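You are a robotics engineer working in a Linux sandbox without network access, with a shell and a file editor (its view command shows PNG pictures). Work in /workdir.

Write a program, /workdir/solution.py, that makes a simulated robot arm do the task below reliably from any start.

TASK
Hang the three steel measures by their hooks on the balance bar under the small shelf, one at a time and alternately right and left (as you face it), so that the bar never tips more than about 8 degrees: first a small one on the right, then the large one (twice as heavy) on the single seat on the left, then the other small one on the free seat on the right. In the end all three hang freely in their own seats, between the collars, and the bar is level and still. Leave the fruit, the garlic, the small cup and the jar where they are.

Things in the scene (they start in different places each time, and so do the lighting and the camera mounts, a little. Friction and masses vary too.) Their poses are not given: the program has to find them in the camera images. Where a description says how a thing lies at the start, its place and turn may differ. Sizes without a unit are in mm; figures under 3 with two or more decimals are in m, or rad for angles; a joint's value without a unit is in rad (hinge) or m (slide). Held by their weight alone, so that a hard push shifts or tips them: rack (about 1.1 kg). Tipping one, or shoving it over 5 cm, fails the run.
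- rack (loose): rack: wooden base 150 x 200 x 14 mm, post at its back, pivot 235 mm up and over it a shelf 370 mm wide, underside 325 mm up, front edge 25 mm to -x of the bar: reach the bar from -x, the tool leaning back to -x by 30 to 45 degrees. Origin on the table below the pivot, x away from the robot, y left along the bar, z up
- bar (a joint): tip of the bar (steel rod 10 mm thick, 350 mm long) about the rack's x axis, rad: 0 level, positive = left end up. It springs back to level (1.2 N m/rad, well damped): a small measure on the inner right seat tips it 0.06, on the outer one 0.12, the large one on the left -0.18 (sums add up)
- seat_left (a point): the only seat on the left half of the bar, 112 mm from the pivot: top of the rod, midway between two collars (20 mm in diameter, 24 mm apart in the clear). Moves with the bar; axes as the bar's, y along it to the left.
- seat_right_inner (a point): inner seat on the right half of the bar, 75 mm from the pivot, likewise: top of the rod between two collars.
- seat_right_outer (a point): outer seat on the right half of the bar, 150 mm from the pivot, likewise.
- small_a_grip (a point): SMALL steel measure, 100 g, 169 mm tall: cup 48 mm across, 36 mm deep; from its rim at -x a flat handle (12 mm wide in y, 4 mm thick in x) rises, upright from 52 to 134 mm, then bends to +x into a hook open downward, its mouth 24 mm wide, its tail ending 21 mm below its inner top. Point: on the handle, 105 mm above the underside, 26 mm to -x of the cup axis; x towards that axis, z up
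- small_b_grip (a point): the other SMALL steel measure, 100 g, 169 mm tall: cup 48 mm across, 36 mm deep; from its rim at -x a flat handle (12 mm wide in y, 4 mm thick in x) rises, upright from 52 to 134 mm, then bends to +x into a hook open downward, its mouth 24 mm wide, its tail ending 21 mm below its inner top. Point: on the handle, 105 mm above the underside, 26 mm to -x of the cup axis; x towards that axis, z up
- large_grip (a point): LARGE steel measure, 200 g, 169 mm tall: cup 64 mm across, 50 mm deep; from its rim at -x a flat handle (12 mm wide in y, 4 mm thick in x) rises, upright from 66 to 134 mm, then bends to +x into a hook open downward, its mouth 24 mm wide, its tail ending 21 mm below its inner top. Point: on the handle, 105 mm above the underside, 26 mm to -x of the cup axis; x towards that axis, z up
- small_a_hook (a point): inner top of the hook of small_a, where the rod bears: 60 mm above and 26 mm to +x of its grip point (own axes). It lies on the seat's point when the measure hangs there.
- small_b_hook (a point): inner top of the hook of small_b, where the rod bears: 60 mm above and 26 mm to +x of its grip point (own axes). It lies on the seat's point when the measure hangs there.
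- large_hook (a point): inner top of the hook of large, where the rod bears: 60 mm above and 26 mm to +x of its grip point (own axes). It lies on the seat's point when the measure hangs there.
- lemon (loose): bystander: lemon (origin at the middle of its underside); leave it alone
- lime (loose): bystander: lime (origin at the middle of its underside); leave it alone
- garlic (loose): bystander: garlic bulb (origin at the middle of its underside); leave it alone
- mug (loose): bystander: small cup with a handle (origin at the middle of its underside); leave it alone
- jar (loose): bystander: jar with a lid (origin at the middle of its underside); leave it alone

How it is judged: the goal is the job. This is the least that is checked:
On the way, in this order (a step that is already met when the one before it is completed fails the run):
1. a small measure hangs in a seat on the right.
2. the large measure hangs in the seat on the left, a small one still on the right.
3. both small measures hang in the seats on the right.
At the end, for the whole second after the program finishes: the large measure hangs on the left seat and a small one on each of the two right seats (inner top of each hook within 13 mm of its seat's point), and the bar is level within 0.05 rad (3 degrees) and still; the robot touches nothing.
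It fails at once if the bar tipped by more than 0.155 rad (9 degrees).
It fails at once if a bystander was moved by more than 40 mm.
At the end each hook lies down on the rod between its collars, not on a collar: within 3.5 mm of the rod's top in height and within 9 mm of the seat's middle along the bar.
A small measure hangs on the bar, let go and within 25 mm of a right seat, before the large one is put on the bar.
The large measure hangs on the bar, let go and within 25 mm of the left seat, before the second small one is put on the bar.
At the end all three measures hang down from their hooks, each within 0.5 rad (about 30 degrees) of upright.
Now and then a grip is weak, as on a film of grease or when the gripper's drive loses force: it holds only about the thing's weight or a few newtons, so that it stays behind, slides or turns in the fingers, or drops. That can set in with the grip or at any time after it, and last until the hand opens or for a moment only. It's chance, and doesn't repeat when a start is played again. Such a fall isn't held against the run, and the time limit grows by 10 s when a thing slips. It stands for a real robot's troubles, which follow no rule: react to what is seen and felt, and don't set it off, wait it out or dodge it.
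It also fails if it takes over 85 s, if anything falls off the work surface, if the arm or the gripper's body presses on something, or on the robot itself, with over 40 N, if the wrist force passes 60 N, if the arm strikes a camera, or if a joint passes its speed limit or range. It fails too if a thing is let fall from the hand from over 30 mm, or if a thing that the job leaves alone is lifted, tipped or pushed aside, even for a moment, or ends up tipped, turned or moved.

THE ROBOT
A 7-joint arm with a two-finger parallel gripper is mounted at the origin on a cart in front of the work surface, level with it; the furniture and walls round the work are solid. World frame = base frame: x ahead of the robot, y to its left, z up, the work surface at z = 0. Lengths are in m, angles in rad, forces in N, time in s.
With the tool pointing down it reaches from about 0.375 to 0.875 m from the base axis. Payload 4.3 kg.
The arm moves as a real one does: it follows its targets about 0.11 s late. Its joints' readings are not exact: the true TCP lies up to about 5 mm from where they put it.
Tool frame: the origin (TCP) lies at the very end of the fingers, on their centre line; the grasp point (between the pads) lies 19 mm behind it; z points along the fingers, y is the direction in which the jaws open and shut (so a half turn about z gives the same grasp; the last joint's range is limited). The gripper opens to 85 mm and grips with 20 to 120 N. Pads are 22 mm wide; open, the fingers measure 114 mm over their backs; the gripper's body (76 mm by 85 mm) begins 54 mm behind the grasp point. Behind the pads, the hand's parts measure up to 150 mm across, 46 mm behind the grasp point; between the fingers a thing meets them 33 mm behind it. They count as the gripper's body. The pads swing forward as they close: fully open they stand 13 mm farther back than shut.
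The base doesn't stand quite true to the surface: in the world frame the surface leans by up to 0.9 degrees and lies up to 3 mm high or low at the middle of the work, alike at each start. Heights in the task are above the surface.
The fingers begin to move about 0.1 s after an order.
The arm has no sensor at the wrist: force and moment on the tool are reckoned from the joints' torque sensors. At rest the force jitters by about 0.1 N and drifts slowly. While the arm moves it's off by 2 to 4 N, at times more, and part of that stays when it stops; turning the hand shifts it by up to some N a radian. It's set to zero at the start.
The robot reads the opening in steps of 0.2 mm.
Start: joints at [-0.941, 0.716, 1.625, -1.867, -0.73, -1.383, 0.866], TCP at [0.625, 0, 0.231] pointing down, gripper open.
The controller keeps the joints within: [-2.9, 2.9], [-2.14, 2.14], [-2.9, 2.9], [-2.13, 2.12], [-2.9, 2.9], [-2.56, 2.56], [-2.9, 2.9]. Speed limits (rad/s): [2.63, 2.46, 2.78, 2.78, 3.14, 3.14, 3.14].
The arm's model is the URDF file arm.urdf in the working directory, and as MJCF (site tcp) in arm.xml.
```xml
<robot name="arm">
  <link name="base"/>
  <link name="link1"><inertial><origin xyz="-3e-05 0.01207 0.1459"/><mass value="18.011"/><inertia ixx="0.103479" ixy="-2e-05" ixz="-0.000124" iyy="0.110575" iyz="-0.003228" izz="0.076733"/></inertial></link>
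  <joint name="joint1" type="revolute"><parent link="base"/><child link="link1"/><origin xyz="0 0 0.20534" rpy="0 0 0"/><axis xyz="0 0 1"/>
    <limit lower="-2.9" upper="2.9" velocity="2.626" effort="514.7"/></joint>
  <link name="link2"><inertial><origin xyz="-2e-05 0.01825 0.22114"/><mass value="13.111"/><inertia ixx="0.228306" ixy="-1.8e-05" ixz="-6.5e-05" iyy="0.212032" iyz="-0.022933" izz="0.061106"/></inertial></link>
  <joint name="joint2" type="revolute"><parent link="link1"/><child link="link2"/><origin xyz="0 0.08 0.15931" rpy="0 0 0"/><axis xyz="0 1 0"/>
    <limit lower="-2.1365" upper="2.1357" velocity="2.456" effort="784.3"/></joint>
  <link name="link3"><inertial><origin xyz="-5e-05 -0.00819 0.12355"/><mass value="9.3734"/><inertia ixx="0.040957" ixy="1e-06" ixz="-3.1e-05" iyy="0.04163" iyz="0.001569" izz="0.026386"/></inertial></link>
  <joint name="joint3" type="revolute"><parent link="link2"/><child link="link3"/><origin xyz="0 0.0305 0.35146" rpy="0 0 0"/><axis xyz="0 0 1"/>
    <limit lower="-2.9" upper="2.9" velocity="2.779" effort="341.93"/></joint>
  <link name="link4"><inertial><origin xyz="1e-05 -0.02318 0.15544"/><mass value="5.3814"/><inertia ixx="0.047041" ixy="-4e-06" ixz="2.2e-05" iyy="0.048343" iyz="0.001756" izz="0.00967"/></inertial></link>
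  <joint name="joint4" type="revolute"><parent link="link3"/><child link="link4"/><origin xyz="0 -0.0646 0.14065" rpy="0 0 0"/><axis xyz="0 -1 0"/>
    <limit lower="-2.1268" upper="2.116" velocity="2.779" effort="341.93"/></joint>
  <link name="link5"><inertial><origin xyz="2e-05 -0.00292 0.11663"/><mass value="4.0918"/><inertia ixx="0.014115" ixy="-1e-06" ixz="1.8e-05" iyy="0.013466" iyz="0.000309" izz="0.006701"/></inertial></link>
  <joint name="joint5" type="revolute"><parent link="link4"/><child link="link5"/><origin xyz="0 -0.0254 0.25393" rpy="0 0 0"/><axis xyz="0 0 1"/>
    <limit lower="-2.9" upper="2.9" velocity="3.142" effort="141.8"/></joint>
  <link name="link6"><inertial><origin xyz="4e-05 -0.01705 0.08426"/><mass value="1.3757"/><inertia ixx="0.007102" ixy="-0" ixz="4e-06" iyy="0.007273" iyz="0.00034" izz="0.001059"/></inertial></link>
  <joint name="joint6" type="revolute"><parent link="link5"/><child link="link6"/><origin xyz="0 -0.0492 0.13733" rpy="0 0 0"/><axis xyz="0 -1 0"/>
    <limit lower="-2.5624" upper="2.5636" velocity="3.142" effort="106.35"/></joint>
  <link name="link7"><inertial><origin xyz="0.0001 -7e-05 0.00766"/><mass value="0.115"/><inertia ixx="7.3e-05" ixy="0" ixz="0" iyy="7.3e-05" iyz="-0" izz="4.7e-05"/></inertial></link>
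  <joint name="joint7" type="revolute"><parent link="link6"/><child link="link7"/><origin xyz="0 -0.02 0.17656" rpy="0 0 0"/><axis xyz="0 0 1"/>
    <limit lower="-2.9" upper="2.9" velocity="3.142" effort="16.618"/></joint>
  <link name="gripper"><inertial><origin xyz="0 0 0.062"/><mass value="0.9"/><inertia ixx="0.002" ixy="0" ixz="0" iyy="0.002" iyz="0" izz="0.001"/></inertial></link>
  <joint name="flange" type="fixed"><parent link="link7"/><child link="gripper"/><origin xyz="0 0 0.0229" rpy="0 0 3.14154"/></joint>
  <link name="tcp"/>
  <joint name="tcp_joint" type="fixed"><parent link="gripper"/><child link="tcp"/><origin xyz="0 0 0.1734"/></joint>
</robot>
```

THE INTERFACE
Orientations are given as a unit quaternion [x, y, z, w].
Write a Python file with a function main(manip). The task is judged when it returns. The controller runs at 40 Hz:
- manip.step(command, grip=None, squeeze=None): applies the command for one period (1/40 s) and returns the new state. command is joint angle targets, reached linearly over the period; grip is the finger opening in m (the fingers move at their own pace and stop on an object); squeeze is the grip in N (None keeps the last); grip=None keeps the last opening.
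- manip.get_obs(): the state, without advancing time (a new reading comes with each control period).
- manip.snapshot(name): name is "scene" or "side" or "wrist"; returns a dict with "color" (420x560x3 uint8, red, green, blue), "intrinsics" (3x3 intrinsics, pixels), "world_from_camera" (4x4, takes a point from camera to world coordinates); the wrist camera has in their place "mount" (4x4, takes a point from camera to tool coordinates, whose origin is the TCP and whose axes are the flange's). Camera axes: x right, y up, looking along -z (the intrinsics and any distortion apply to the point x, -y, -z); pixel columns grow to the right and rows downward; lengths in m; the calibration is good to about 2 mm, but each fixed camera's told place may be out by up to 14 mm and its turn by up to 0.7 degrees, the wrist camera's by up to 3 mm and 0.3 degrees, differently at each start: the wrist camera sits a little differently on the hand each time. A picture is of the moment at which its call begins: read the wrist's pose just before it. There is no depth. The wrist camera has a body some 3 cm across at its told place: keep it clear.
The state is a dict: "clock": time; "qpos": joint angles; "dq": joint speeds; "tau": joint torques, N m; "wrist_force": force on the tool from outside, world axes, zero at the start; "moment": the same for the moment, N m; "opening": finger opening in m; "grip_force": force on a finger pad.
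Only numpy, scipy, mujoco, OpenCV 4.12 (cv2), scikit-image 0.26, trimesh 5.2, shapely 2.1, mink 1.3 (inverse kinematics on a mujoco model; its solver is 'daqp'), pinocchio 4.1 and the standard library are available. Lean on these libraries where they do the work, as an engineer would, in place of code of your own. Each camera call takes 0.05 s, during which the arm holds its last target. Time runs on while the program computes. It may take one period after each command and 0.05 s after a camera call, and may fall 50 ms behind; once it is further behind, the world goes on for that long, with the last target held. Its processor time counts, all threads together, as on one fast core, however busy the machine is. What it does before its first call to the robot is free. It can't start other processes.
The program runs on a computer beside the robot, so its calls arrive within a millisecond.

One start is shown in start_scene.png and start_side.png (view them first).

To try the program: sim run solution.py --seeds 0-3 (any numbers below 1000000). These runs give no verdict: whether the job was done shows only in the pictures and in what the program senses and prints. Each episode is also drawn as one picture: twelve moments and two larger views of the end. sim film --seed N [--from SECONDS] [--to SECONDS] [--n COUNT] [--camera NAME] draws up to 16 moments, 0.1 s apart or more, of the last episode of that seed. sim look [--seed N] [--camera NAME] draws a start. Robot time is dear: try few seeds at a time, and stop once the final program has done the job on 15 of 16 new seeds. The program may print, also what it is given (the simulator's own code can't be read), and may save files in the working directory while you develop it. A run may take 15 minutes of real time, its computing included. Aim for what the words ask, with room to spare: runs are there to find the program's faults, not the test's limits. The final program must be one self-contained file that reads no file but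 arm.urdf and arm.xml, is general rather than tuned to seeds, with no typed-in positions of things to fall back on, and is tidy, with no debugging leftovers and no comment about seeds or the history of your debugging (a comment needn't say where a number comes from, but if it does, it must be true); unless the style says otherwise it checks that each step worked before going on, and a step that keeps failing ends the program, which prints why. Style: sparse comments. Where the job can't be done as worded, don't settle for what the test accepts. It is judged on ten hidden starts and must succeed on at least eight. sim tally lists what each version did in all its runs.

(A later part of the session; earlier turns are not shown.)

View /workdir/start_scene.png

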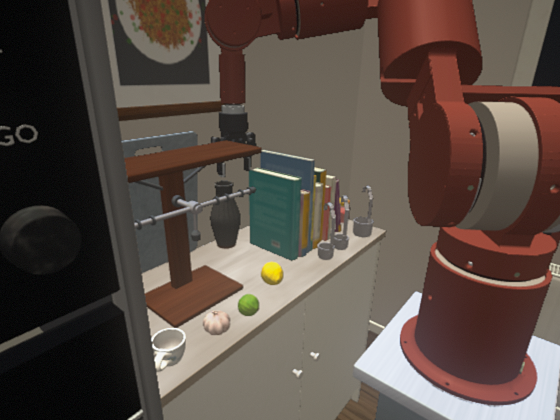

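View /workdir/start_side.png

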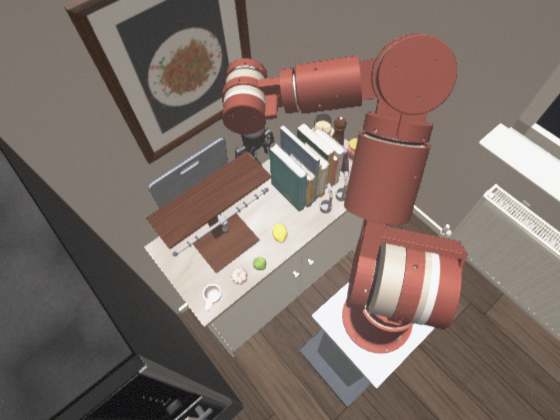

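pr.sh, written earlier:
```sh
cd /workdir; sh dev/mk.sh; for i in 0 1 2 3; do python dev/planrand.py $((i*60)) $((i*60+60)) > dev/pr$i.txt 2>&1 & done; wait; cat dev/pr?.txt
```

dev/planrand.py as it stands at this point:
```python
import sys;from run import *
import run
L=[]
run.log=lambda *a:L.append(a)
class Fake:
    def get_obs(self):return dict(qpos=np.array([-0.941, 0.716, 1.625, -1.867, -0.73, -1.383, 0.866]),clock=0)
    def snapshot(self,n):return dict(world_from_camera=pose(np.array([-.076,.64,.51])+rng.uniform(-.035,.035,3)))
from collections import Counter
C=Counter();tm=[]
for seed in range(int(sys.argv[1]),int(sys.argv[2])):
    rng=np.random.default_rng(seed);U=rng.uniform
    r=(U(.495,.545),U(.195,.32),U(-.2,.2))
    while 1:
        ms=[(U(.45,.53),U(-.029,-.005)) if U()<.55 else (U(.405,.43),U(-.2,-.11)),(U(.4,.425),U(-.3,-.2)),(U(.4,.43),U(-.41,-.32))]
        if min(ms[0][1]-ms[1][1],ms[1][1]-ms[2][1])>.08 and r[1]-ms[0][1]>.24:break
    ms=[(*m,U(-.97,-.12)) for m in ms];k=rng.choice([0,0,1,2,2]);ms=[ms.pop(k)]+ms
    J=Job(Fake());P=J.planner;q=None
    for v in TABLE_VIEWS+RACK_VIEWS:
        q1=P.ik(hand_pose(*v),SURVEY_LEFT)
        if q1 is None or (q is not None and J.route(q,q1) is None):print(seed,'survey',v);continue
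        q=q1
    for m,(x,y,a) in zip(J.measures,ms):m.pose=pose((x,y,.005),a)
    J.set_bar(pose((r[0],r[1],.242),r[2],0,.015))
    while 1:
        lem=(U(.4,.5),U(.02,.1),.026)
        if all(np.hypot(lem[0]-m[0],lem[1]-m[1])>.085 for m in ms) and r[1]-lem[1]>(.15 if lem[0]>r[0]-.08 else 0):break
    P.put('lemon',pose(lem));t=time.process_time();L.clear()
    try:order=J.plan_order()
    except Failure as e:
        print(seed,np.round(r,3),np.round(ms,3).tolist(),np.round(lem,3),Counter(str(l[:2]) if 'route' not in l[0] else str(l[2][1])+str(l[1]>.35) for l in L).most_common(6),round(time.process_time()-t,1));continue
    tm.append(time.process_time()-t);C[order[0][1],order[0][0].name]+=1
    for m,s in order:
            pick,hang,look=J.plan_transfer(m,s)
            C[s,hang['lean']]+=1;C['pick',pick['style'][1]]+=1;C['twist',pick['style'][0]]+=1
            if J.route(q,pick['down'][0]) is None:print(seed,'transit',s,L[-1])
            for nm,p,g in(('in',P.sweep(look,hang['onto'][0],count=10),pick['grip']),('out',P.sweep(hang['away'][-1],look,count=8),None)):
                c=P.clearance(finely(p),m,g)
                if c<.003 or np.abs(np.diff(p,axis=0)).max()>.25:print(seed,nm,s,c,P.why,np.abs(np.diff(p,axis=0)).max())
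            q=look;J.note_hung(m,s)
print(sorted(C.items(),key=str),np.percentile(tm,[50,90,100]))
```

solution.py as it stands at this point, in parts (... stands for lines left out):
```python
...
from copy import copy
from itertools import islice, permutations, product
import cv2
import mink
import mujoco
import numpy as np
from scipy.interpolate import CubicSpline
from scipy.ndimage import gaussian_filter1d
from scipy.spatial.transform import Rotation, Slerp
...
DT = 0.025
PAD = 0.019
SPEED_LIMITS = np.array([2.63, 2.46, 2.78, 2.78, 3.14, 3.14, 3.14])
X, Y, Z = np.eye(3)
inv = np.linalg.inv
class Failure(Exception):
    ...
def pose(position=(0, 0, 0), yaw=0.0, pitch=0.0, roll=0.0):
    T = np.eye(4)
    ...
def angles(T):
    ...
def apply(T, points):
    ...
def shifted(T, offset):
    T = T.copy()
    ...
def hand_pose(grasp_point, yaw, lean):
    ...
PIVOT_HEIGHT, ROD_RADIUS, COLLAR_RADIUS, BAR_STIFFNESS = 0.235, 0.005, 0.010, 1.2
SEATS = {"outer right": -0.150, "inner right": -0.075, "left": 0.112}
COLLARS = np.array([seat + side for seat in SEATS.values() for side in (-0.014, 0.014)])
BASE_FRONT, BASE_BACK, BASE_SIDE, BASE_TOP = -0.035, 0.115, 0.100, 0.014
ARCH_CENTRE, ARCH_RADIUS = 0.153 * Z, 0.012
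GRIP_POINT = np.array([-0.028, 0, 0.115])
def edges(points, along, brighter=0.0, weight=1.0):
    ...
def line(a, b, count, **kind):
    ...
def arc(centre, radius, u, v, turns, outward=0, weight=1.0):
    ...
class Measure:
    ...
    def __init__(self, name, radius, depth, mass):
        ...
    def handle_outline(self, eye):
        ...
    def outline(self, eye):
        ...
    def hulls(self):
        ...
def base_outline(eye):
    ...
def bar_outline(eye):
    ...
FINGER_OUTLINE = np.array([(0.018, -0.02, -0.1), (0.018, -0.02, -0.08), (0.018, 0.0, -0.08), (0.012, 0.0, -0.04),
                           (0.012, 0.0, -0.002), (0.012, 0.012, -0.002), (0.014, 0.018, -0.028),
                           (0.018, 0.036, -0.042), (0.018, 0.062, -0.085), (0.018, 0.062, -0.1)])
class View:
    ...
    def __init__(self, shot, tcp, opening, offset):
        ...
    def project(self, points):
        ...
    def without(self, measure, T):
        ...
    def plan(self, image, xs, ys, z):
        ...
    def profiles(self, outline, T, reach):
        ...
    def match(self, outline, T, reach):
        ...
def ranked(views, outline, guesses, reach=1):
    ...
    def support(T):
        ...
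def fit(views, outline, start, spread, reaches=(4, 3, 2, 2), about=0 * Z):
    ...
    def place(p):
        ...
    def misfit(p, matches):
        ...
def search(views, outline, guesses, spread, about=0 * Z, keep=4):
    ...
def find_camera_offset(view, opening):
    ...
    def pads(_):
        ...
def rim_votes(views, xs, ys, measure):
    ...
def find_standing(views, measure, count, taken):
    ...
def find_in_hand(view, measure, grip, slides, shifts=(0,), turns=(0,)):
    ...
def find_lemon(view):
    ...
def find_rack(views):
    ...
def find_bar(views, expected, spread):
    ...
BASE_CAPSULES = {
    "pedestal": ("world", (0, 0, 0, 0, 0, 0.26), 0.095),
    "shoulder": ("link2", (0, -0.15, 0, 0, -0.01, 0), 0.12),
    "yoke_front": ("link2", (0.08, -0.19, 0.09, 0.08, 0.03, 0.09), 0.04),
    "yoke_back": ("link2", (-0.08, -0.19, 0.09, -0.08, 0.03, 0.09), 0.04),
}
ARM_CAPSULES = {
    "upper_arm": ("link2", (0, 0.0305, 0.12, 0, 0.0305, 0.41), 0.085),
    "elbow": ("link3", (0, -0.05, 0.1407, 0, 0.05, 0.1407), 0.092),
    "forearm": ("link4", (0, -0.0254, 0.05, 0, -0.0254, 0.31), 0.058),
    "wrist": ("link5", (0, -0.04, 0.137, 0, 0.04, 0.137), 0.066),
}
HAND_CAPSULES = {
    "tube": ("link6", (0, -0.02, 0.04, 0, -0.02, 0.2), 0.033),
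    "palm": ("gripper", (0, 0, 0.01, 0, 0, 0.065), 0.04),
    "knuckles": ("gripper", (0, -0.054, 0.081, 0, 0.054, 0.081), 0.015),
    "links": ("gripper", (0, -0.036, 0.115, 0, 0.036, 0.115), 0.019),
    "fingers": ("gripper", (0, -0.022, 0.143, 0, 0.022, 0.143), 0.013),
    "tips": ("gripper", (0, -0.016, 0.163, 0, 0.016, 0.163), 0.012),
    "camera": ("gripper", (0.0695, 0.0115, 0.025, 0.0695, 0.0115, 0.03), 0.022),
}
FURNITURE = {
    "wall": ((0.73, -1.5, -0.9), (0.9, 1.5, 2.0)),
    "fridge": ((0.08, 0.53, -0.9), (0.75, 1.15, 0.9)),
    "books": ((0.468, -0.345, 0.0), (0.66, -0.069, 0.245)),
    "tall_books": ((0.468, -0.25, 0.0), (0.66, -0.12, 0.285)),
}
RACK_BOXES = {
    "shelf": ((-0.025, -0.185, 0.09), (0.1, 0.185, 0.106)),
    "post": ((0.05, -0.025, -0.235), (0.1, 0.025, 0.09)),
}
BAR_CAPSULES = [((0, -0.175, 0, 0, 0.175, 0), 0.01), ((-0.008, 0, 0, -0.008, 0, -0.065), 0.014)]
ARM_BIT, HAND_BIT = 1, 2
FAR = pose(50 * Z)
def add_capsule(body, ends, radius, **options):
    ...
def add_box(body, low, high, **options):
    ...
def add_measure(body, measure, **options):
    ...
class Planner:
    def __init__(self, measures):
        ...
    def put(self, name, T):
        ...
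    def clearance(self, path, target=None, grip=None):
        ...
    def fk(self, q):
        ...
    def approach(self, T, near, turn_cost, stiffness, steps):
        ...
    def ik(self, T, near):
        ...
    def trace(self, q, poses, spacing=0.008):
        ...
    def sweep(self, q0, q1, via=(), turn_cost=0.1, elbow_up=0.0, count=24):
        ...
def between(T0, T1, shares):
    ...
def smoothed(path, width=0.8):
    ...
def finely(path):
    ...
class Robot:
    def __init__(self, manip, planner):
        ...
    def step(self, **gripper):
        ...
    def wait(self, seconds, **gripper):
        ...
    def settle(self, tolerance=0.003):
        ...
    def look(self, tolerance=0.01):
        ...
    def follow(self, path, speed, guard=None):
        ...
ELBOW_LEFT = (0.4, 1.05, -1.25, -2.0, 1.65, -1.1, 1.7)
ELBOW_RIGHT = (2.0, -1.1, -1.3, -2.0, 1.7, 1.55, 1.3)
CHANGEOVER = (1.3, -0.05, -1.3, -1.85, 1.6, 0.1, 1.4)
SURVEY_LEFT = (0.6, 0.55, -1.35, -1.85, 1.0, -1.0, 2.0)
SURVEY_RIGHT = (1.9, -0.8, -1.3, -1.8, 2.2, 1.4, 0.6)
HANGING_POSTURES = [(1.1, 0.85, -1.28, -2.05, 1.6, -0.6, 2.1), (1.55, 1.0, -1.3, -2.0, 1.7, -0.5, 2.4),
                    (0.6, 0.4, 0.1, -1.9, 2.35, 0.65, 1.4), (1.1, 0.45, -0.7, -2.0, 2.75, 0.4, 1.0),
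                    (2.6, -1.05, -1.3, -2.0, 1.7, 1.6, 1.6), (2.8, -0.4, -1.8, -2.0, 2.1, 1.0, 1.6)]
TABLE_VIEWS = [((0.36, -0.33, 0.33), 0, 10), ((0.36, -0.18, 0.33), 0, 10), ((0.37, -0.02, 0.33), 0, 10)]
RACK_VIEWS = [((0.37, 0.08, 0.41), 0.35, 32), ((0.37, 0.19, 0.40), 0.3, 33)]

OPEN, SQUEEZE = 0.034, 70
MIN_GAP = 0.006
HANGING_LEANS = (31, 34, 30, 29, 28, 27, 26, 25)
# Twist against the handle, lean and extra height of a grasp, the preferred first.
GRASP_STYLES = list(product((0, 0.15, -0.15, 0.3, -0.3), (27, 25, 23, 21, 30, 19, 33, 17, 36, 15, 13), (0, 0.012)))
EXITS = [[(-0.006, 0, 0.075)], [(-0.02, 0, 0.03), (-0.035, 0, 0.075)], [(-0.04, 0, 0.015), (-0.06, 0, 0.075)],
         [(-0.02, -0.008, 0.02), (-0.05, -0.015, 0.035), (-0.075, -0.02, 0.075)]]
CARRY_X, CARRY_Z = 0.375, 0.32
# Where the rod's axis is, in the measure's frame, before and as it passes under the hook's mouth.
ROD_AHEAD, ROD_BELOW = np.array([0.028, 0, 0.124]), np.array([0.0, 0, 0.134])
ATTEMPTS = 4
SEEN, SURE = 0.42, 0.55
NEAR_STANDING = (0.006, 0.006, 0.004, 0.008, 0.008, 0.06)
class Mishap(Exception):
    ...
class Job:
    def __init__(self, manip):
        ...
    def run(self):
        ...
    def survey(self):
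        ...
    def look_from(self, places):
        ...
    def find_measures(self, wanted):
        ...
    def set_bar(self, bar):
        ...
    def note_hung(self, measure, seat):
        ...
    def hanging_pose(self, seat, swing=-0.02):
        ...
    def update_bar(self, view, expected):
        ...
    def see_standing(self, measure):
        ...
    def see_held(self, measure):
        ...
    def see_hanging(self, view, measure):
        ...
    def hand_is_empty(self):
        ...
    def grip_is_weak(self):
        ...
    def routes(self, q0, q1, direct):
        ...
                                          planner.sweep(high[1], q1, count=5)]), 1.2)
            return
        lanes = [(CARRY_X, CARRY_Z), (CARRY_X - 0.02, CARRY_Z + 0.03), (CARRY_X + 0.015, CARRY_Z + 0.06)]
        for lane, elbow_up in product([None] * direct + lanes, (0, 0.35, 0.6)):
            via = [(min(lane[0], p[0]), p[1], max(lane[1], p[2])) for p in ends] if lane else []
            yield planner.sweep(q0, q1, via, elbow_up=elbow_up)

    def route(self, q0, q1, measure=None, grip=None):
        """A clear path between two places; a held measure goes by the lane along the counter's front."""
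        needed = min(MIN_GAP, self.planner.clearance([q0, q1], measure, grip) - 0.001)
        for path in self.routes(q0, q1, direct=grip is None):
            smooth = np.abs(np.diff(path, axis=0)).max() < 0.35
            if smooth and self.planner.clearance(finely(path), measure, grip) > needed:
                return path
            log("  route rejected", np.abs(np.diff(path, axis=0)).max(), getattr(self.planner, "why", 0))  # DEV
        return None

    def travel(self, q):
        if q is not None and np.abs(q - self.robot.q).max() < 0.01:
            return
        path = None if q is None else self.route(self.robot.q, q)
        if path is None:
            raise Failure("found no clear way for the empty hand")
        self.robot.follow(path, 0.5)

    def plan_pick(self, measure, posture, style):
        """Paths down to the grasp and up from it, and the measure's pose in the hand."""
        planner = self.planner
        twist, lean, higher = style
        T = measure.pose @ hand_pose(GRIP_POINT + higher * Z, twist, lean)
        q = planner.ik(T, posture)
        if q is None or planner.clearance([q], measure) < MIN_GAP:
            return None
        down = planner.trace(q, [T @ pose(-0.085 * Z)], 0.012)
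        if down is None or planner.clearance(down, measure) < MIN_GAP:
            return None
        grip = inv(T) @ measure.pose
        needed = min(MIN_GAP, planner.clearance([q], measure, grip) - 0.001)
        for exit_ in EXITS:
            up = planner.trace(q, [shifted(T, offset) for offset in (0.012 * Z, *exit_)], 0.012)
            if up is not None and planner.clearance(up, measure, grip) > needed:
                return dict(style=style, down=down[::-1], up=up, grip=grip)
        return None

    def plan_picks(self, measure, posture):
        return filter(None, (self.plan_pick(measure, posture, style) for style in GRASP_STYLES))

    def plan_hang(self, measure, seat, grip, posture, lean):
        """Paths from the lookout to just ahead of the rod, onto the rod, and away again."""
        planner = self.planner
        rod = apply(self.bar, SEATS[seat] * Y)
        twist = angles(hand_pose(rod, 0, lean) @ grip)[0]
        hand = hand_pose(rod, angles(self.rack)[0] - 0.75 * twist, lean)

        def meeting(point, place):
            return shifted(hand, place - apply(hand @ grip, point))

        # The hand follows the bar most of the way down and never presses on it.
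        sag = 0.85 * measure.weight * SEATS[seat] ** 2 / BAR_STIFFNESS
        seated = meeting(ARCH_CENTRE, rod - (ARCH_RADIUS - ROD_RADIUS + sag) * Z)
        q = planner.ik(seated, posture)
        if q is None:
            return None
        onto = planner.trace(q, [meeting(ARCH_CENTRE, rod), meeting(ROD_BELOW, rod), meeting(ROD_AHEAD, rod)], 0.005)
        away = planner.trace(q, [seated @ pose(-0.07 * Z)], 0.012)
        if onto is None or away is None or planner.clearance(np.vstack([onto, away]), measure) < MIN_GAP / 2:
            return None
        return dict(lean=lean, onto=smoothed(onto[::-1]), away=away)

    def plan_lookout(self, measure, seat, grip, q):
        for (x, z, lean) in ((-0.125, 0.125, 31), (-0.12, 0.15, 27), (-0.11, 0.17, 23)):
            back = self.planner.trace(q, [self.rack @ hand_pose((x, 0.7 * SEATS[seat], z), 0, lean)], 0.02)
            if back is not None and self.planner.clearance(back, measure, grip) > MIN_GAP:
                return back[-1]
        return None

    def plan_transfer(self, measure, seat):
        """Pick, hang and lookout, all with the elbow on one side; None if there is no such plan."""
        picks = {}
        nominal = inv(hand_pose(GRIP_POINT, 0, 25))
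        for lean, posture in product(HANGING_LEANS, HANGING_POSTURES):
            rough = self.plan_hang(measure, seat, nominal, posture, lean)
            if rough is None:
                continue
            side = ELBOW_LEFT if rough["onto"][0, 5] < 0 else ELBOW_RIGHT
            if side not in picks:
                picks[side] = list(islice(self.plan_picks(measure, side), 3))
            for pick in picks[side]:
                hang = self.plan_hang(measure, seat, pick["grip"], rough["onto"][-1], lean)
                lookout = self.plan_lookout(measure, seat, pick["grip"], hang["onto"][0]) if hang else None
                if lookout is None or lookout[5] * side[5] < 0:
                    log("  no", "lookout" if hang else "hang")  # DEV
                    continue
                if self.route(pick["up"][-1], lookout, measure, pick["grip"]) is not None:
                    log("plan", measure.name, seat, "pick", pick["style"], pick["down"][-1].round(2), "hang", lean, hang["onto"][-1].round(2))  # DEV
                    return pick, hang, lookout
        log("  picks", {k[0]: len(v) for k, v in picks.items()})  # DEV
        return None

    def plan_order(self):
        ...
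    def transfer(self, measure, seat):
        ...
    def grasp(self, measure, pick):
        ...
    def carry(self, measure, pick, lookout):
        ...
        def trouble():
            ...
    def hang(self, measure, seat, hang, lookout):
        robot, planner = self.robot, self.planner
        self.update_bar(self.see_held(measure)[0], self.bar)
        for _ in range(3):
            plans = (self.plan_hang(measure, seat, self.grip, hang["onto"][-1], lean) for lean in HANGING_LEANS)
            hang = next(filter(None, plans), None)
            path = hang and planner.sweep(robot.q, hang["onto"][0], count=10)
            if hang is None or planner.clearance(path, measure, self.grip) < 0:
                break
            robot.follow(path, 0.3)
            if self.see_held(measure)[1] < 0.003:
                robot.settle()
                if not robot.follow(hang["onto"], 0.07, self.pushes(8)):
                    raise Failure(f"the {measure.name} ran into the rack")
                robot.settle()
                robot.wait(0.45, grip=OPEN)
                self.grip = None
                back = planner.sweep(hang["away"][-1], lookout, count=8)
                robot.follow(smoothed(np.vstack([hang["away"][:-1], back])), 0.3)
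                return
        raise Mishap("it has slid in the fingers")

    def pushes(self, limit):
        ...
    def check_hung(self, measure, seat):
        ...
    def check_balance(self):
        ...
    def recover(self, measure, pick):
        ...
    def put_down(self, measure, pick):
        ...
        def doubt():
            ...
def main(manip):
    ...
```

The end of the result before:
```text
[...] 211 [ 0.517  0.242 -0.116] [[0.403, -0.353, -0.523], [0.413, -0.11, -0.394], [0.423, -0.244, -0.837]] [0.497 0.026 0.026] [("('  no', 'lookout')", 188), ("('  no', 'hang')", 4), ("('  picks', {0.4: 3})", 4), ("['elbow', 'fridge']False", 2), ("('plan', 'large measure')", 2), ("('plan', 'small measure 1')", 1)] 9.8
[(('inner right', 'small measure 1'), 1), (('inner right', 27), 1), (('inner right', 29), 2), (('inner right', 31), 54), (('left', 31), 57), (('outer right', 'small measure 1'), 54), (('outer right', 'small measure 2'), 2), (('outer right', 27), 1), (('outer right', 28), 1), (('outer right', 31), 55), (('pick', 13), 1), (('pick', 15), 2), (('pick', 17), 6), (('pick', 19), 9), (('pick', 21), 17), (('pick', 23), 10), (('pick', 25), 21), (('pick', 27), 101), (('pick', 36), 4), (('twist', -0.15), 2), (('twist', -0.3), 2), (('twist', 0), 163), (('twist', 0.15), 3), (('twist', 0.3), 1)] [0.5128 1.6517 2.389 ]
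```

```bash
cd /workdir; python - <<'E'
s=open('solution.py').read()
def rep(a,b,n=1):
    global s
    assert s.count(a)>=1,a
    s=s.replace(a,b)
def block(a,b,new):
    global s
    i=s.index(a);j=s.index(b,i);s=s[:i]+new+s[j:]
block("    def plan_lookout(","    def plan_transfer(",'''    def plan_lookout(self, measure, seat, grip, q):
        """A place above and before the seat from which the camera sees the bar past the held measure."""
        for (x, z, lean), yaw in product(LOOKOUTS, (0, 0.2, -0.15, 0.35)):
            lookout = self.planner.ik(self.rack @ hand_pose((x, 0.7 * SEATS[seat] - 0.1 * yaw, z), yaw, lean), q)
            if lookout is not None and self.is_clear(self.planner.sweep(lookout, q, count=10), measure, grip):
                return lookout
        return None

''')
block("    def route(","    def travel(",'''    def route(self, q0, q1, measure=None, grip=None):
        """A clear path between two places; a held measure goes by the lane along the counter's front."""
        paths = self.routes(q0, q1, direct=grip is None)
        return next((path for path in paths if self.is_clear(path, measure, grip)), None)

    def is_clear(self, path, measure, grip):
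        """Whether a path has no jumps and keeps the usual gap, or at least the gap that its ends have."""
        if np.abs(np.diff(path, axis=0)).max() > 0.35:
            return False
        needed = np.clip(self.planner.clearance(path[[0, -1]], measure, grip) - 0.001, -0.002, MIN_GAP)
        return self.planner.clearance(finely(path), measure, grip) > needed

''')
rep("""        needed = min(MIN_GAP, planner.clearance([q], measure, grip) - 0.001)
""","")
rep("planner.clearance(up, measure, grip) > needed","planner.clearance(up[-1:], measure, grip) > 0 and self.is_clear(up, measure, grip)")
rep("HANGING_LEANS = (31, 34, 30, 29, 28, 27, 26, 25)\n","""# Lean of the hand at the bar and its turn from square, the preferred first.
HANGING_STYLES = [(31, 0), (34, 0), (30, 0), (30, 0.1), (30, -0.1), *product((28, 26), (0, 0.1, -0.1)), (24, 0)]
LOOKOUTS = [(-0.125, 0.125, 31), (-0.12, 0.15, 27), (-0.11, 0.17, 23)]
""")
rep("def plan_hang(self, measure, seat, grip, posture, lean):","def plan_hang(self, measure, seat, grip, posture, style):")
rep('''"""Paths from the lookout to just ahead of the rod, onto the rod, and away again."""
        planner = self.planner
''','''"""Paths from just ahead of the rod onto it, and away again."""
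        planner = self.planner
        lean, skew = style
''')
rep("angles(self.rack)[0] - 0.75 * twist, lean)","angles(self.rack)[0] + skew - twist, lean)")
rep("return dict(lean=lean, onto=","return dict(style=style, onto=")
rep("for lean, posture in product(HANGING_LEANS, HANGING_POSTURES):","for style, posture in product(HANGING_STYLES, HANGING_POSTURES):")
rep("nominal, posture, lean)","nominal, posture, style)")
rep('rough["onto"][-1], lean)','rough["onto"][-1], style)')
rep('"hang", lean, hang','"hang", style, hang')
rep('hang["onto"][-1], lean) for lean in HANGING_LEANS)','hang["onto"][-1], style) for style in HANGING_STYLES)')
rep("if hang is None or planner.clearance(path, measure, self.grip) < 0:","if hang is None or not self.is_clear(path, measure, self.grip):")
open('solution.py','w').write(s)
E
sed -i "s/hang\['lean'\]/hang['style']/" dev/planrand.py; sh dev/pr.sh
```

```text
[(('inner right', (30, 0.1)), 1), (('inner right', (31, 0)), 59), (('left', (31, 0)), 59), (('left', (34, 0)), 1), (('outer right', 'small measure 1'), 60), (('outer right', (30, 0)), 1), (('outer right', (31, 0)), 59), (('pick', 15), 3), (('pick', 17), 7), (('pick', 19), 9), (('pick', 21), 11), (('pick', 23), 19), (('pick', 25), 21), (('pick', 27), 104), (('pick', 30), 2), (('pick', 33), 1), (('pick', 36), 3), (('twist', -0.15), 7), (('twist', 0), 164), (('twist', 0.15), 4), (('twist', 0.3), 5)] [0.5806 0.7444 1.9603]
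85 [ 0.497  0.254 -0.015] [[0.52, -0.01, -0.849], [0.406, -0.234, -0.533], [0.405, -0.363, -0.903]] [0.405 0.04  0.026] [("('  picks', {2.0: 0})", 4), ("('plan', 'small measure 1')", 2), ("('plan', 'small measure 2')", 2)] 5.0
[(('inner right', 'small measure 1'), 1), (('inner right', 'small measure 2'), 1), (('inner right', (31, 0)), 59), (('left', (31, 0)), 59), (('outer right', 'small measure 1'), 56), (('outer right', 'small measure 2'), 1), (('outer right', (30, 0)), 1), (('outer right', (31, 0)), 58), (('pick', 13), 6), (('pick', 15), 2), (('pick', 17), 3), (('pick', 19), 9), (('pick', 21), 9), (('pick', 23), 17), (('pick', 25), 22), (('pick', 27), 105), (('pick', 30), 1), (('pick', 33), 3), (('twist', -0.15), 3), (('twist', 0), 166), (('twist', 0.15), 6), (('twist', 0.3), 2)] [0.5448 0.7605 7.7775]
139 [ 0.516  0.267 -0.143] [[0.521, -0.011, -0.688], [0.401, -0.205, -0.399], [0.403, -0.348, -0.959]] [0.426 0.088 0.026] [("('  no', 'lookout')", 148), ("('  no', 'hang')", 128), ("('  picks', {2.0: 3})", 4), ("('plan', 'small measure 1')", 2), ("('plan', 'small measure 2')", 2)] 36.4
149 [ 0.499  0.228 -0.111] [[0.417, -0.403, -0.199], [0.523, -0.016, -0.849], [0.407, -0.236, -0.714]] [0.409 0.04  0.026] [("('  picks', {0.4: 0, 2.0: 0})", 4), ("('plan', 'small measure 2')", 2), ("('plan', 'large measure')", 2)] 6.9
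[(('inner right', (31, 0)), 58), (('left', (30, 0.1)), 1), (('left', (31, 0)), 56), (('left', (34, 0)), 1), (('outer right', 'small measure 1'), 57), (('outer right', 'small measure 2'), 1), (('outer right', (28, 0.1)), 1), (('outer right', (30, 0)), 1), (('outer right', (31, 0)), 56), (('pick', 13), 1), (('pick', 15), 3), (('pick', 17), 3), (('pick', 19), 9), (('pick', 21), 11), (('pick', 23), 17), (('pick', 25), 27), (('pick', 27), 99), (('pick', 30), 1), (('pick', 33), 1), (('pick', 36), 2), (('twist', -0.15), 2), (('twist', -0.3), 3), (('twist', 0), 167), (('twist', 0.15), 2)] [0.5238 1.0702 1.8877]
[(('inner right', 'small measure 1'), 1), (('inner right', (31, 0)), 60), (('left', (30, 0.1)), 1), (('left', (31, 0)), 59), (('outer right', 'small measure 1'), 57), (('outer right', 'small measure 2'), 2), (('outer right', (30, -0.1)), 1), (('outer right', (31, 0)), 59), (('pick', 13), 1), (('pick', 15), 3), (('pick', 17), 7), (('pick', 19), 9), (('pick', 21), 16), (('pick', 23), 10), (('pick', 25), 22), (('pick', 27), 109), (('pick', 36), 3), (('twist', -0.15), 3), (('twist', -0.3), 1), (('twist', 0), 172), (('twist', 0.15), 2), (('twist', 0.3), 2)] [0.5498 0.9276 3.6716]
```

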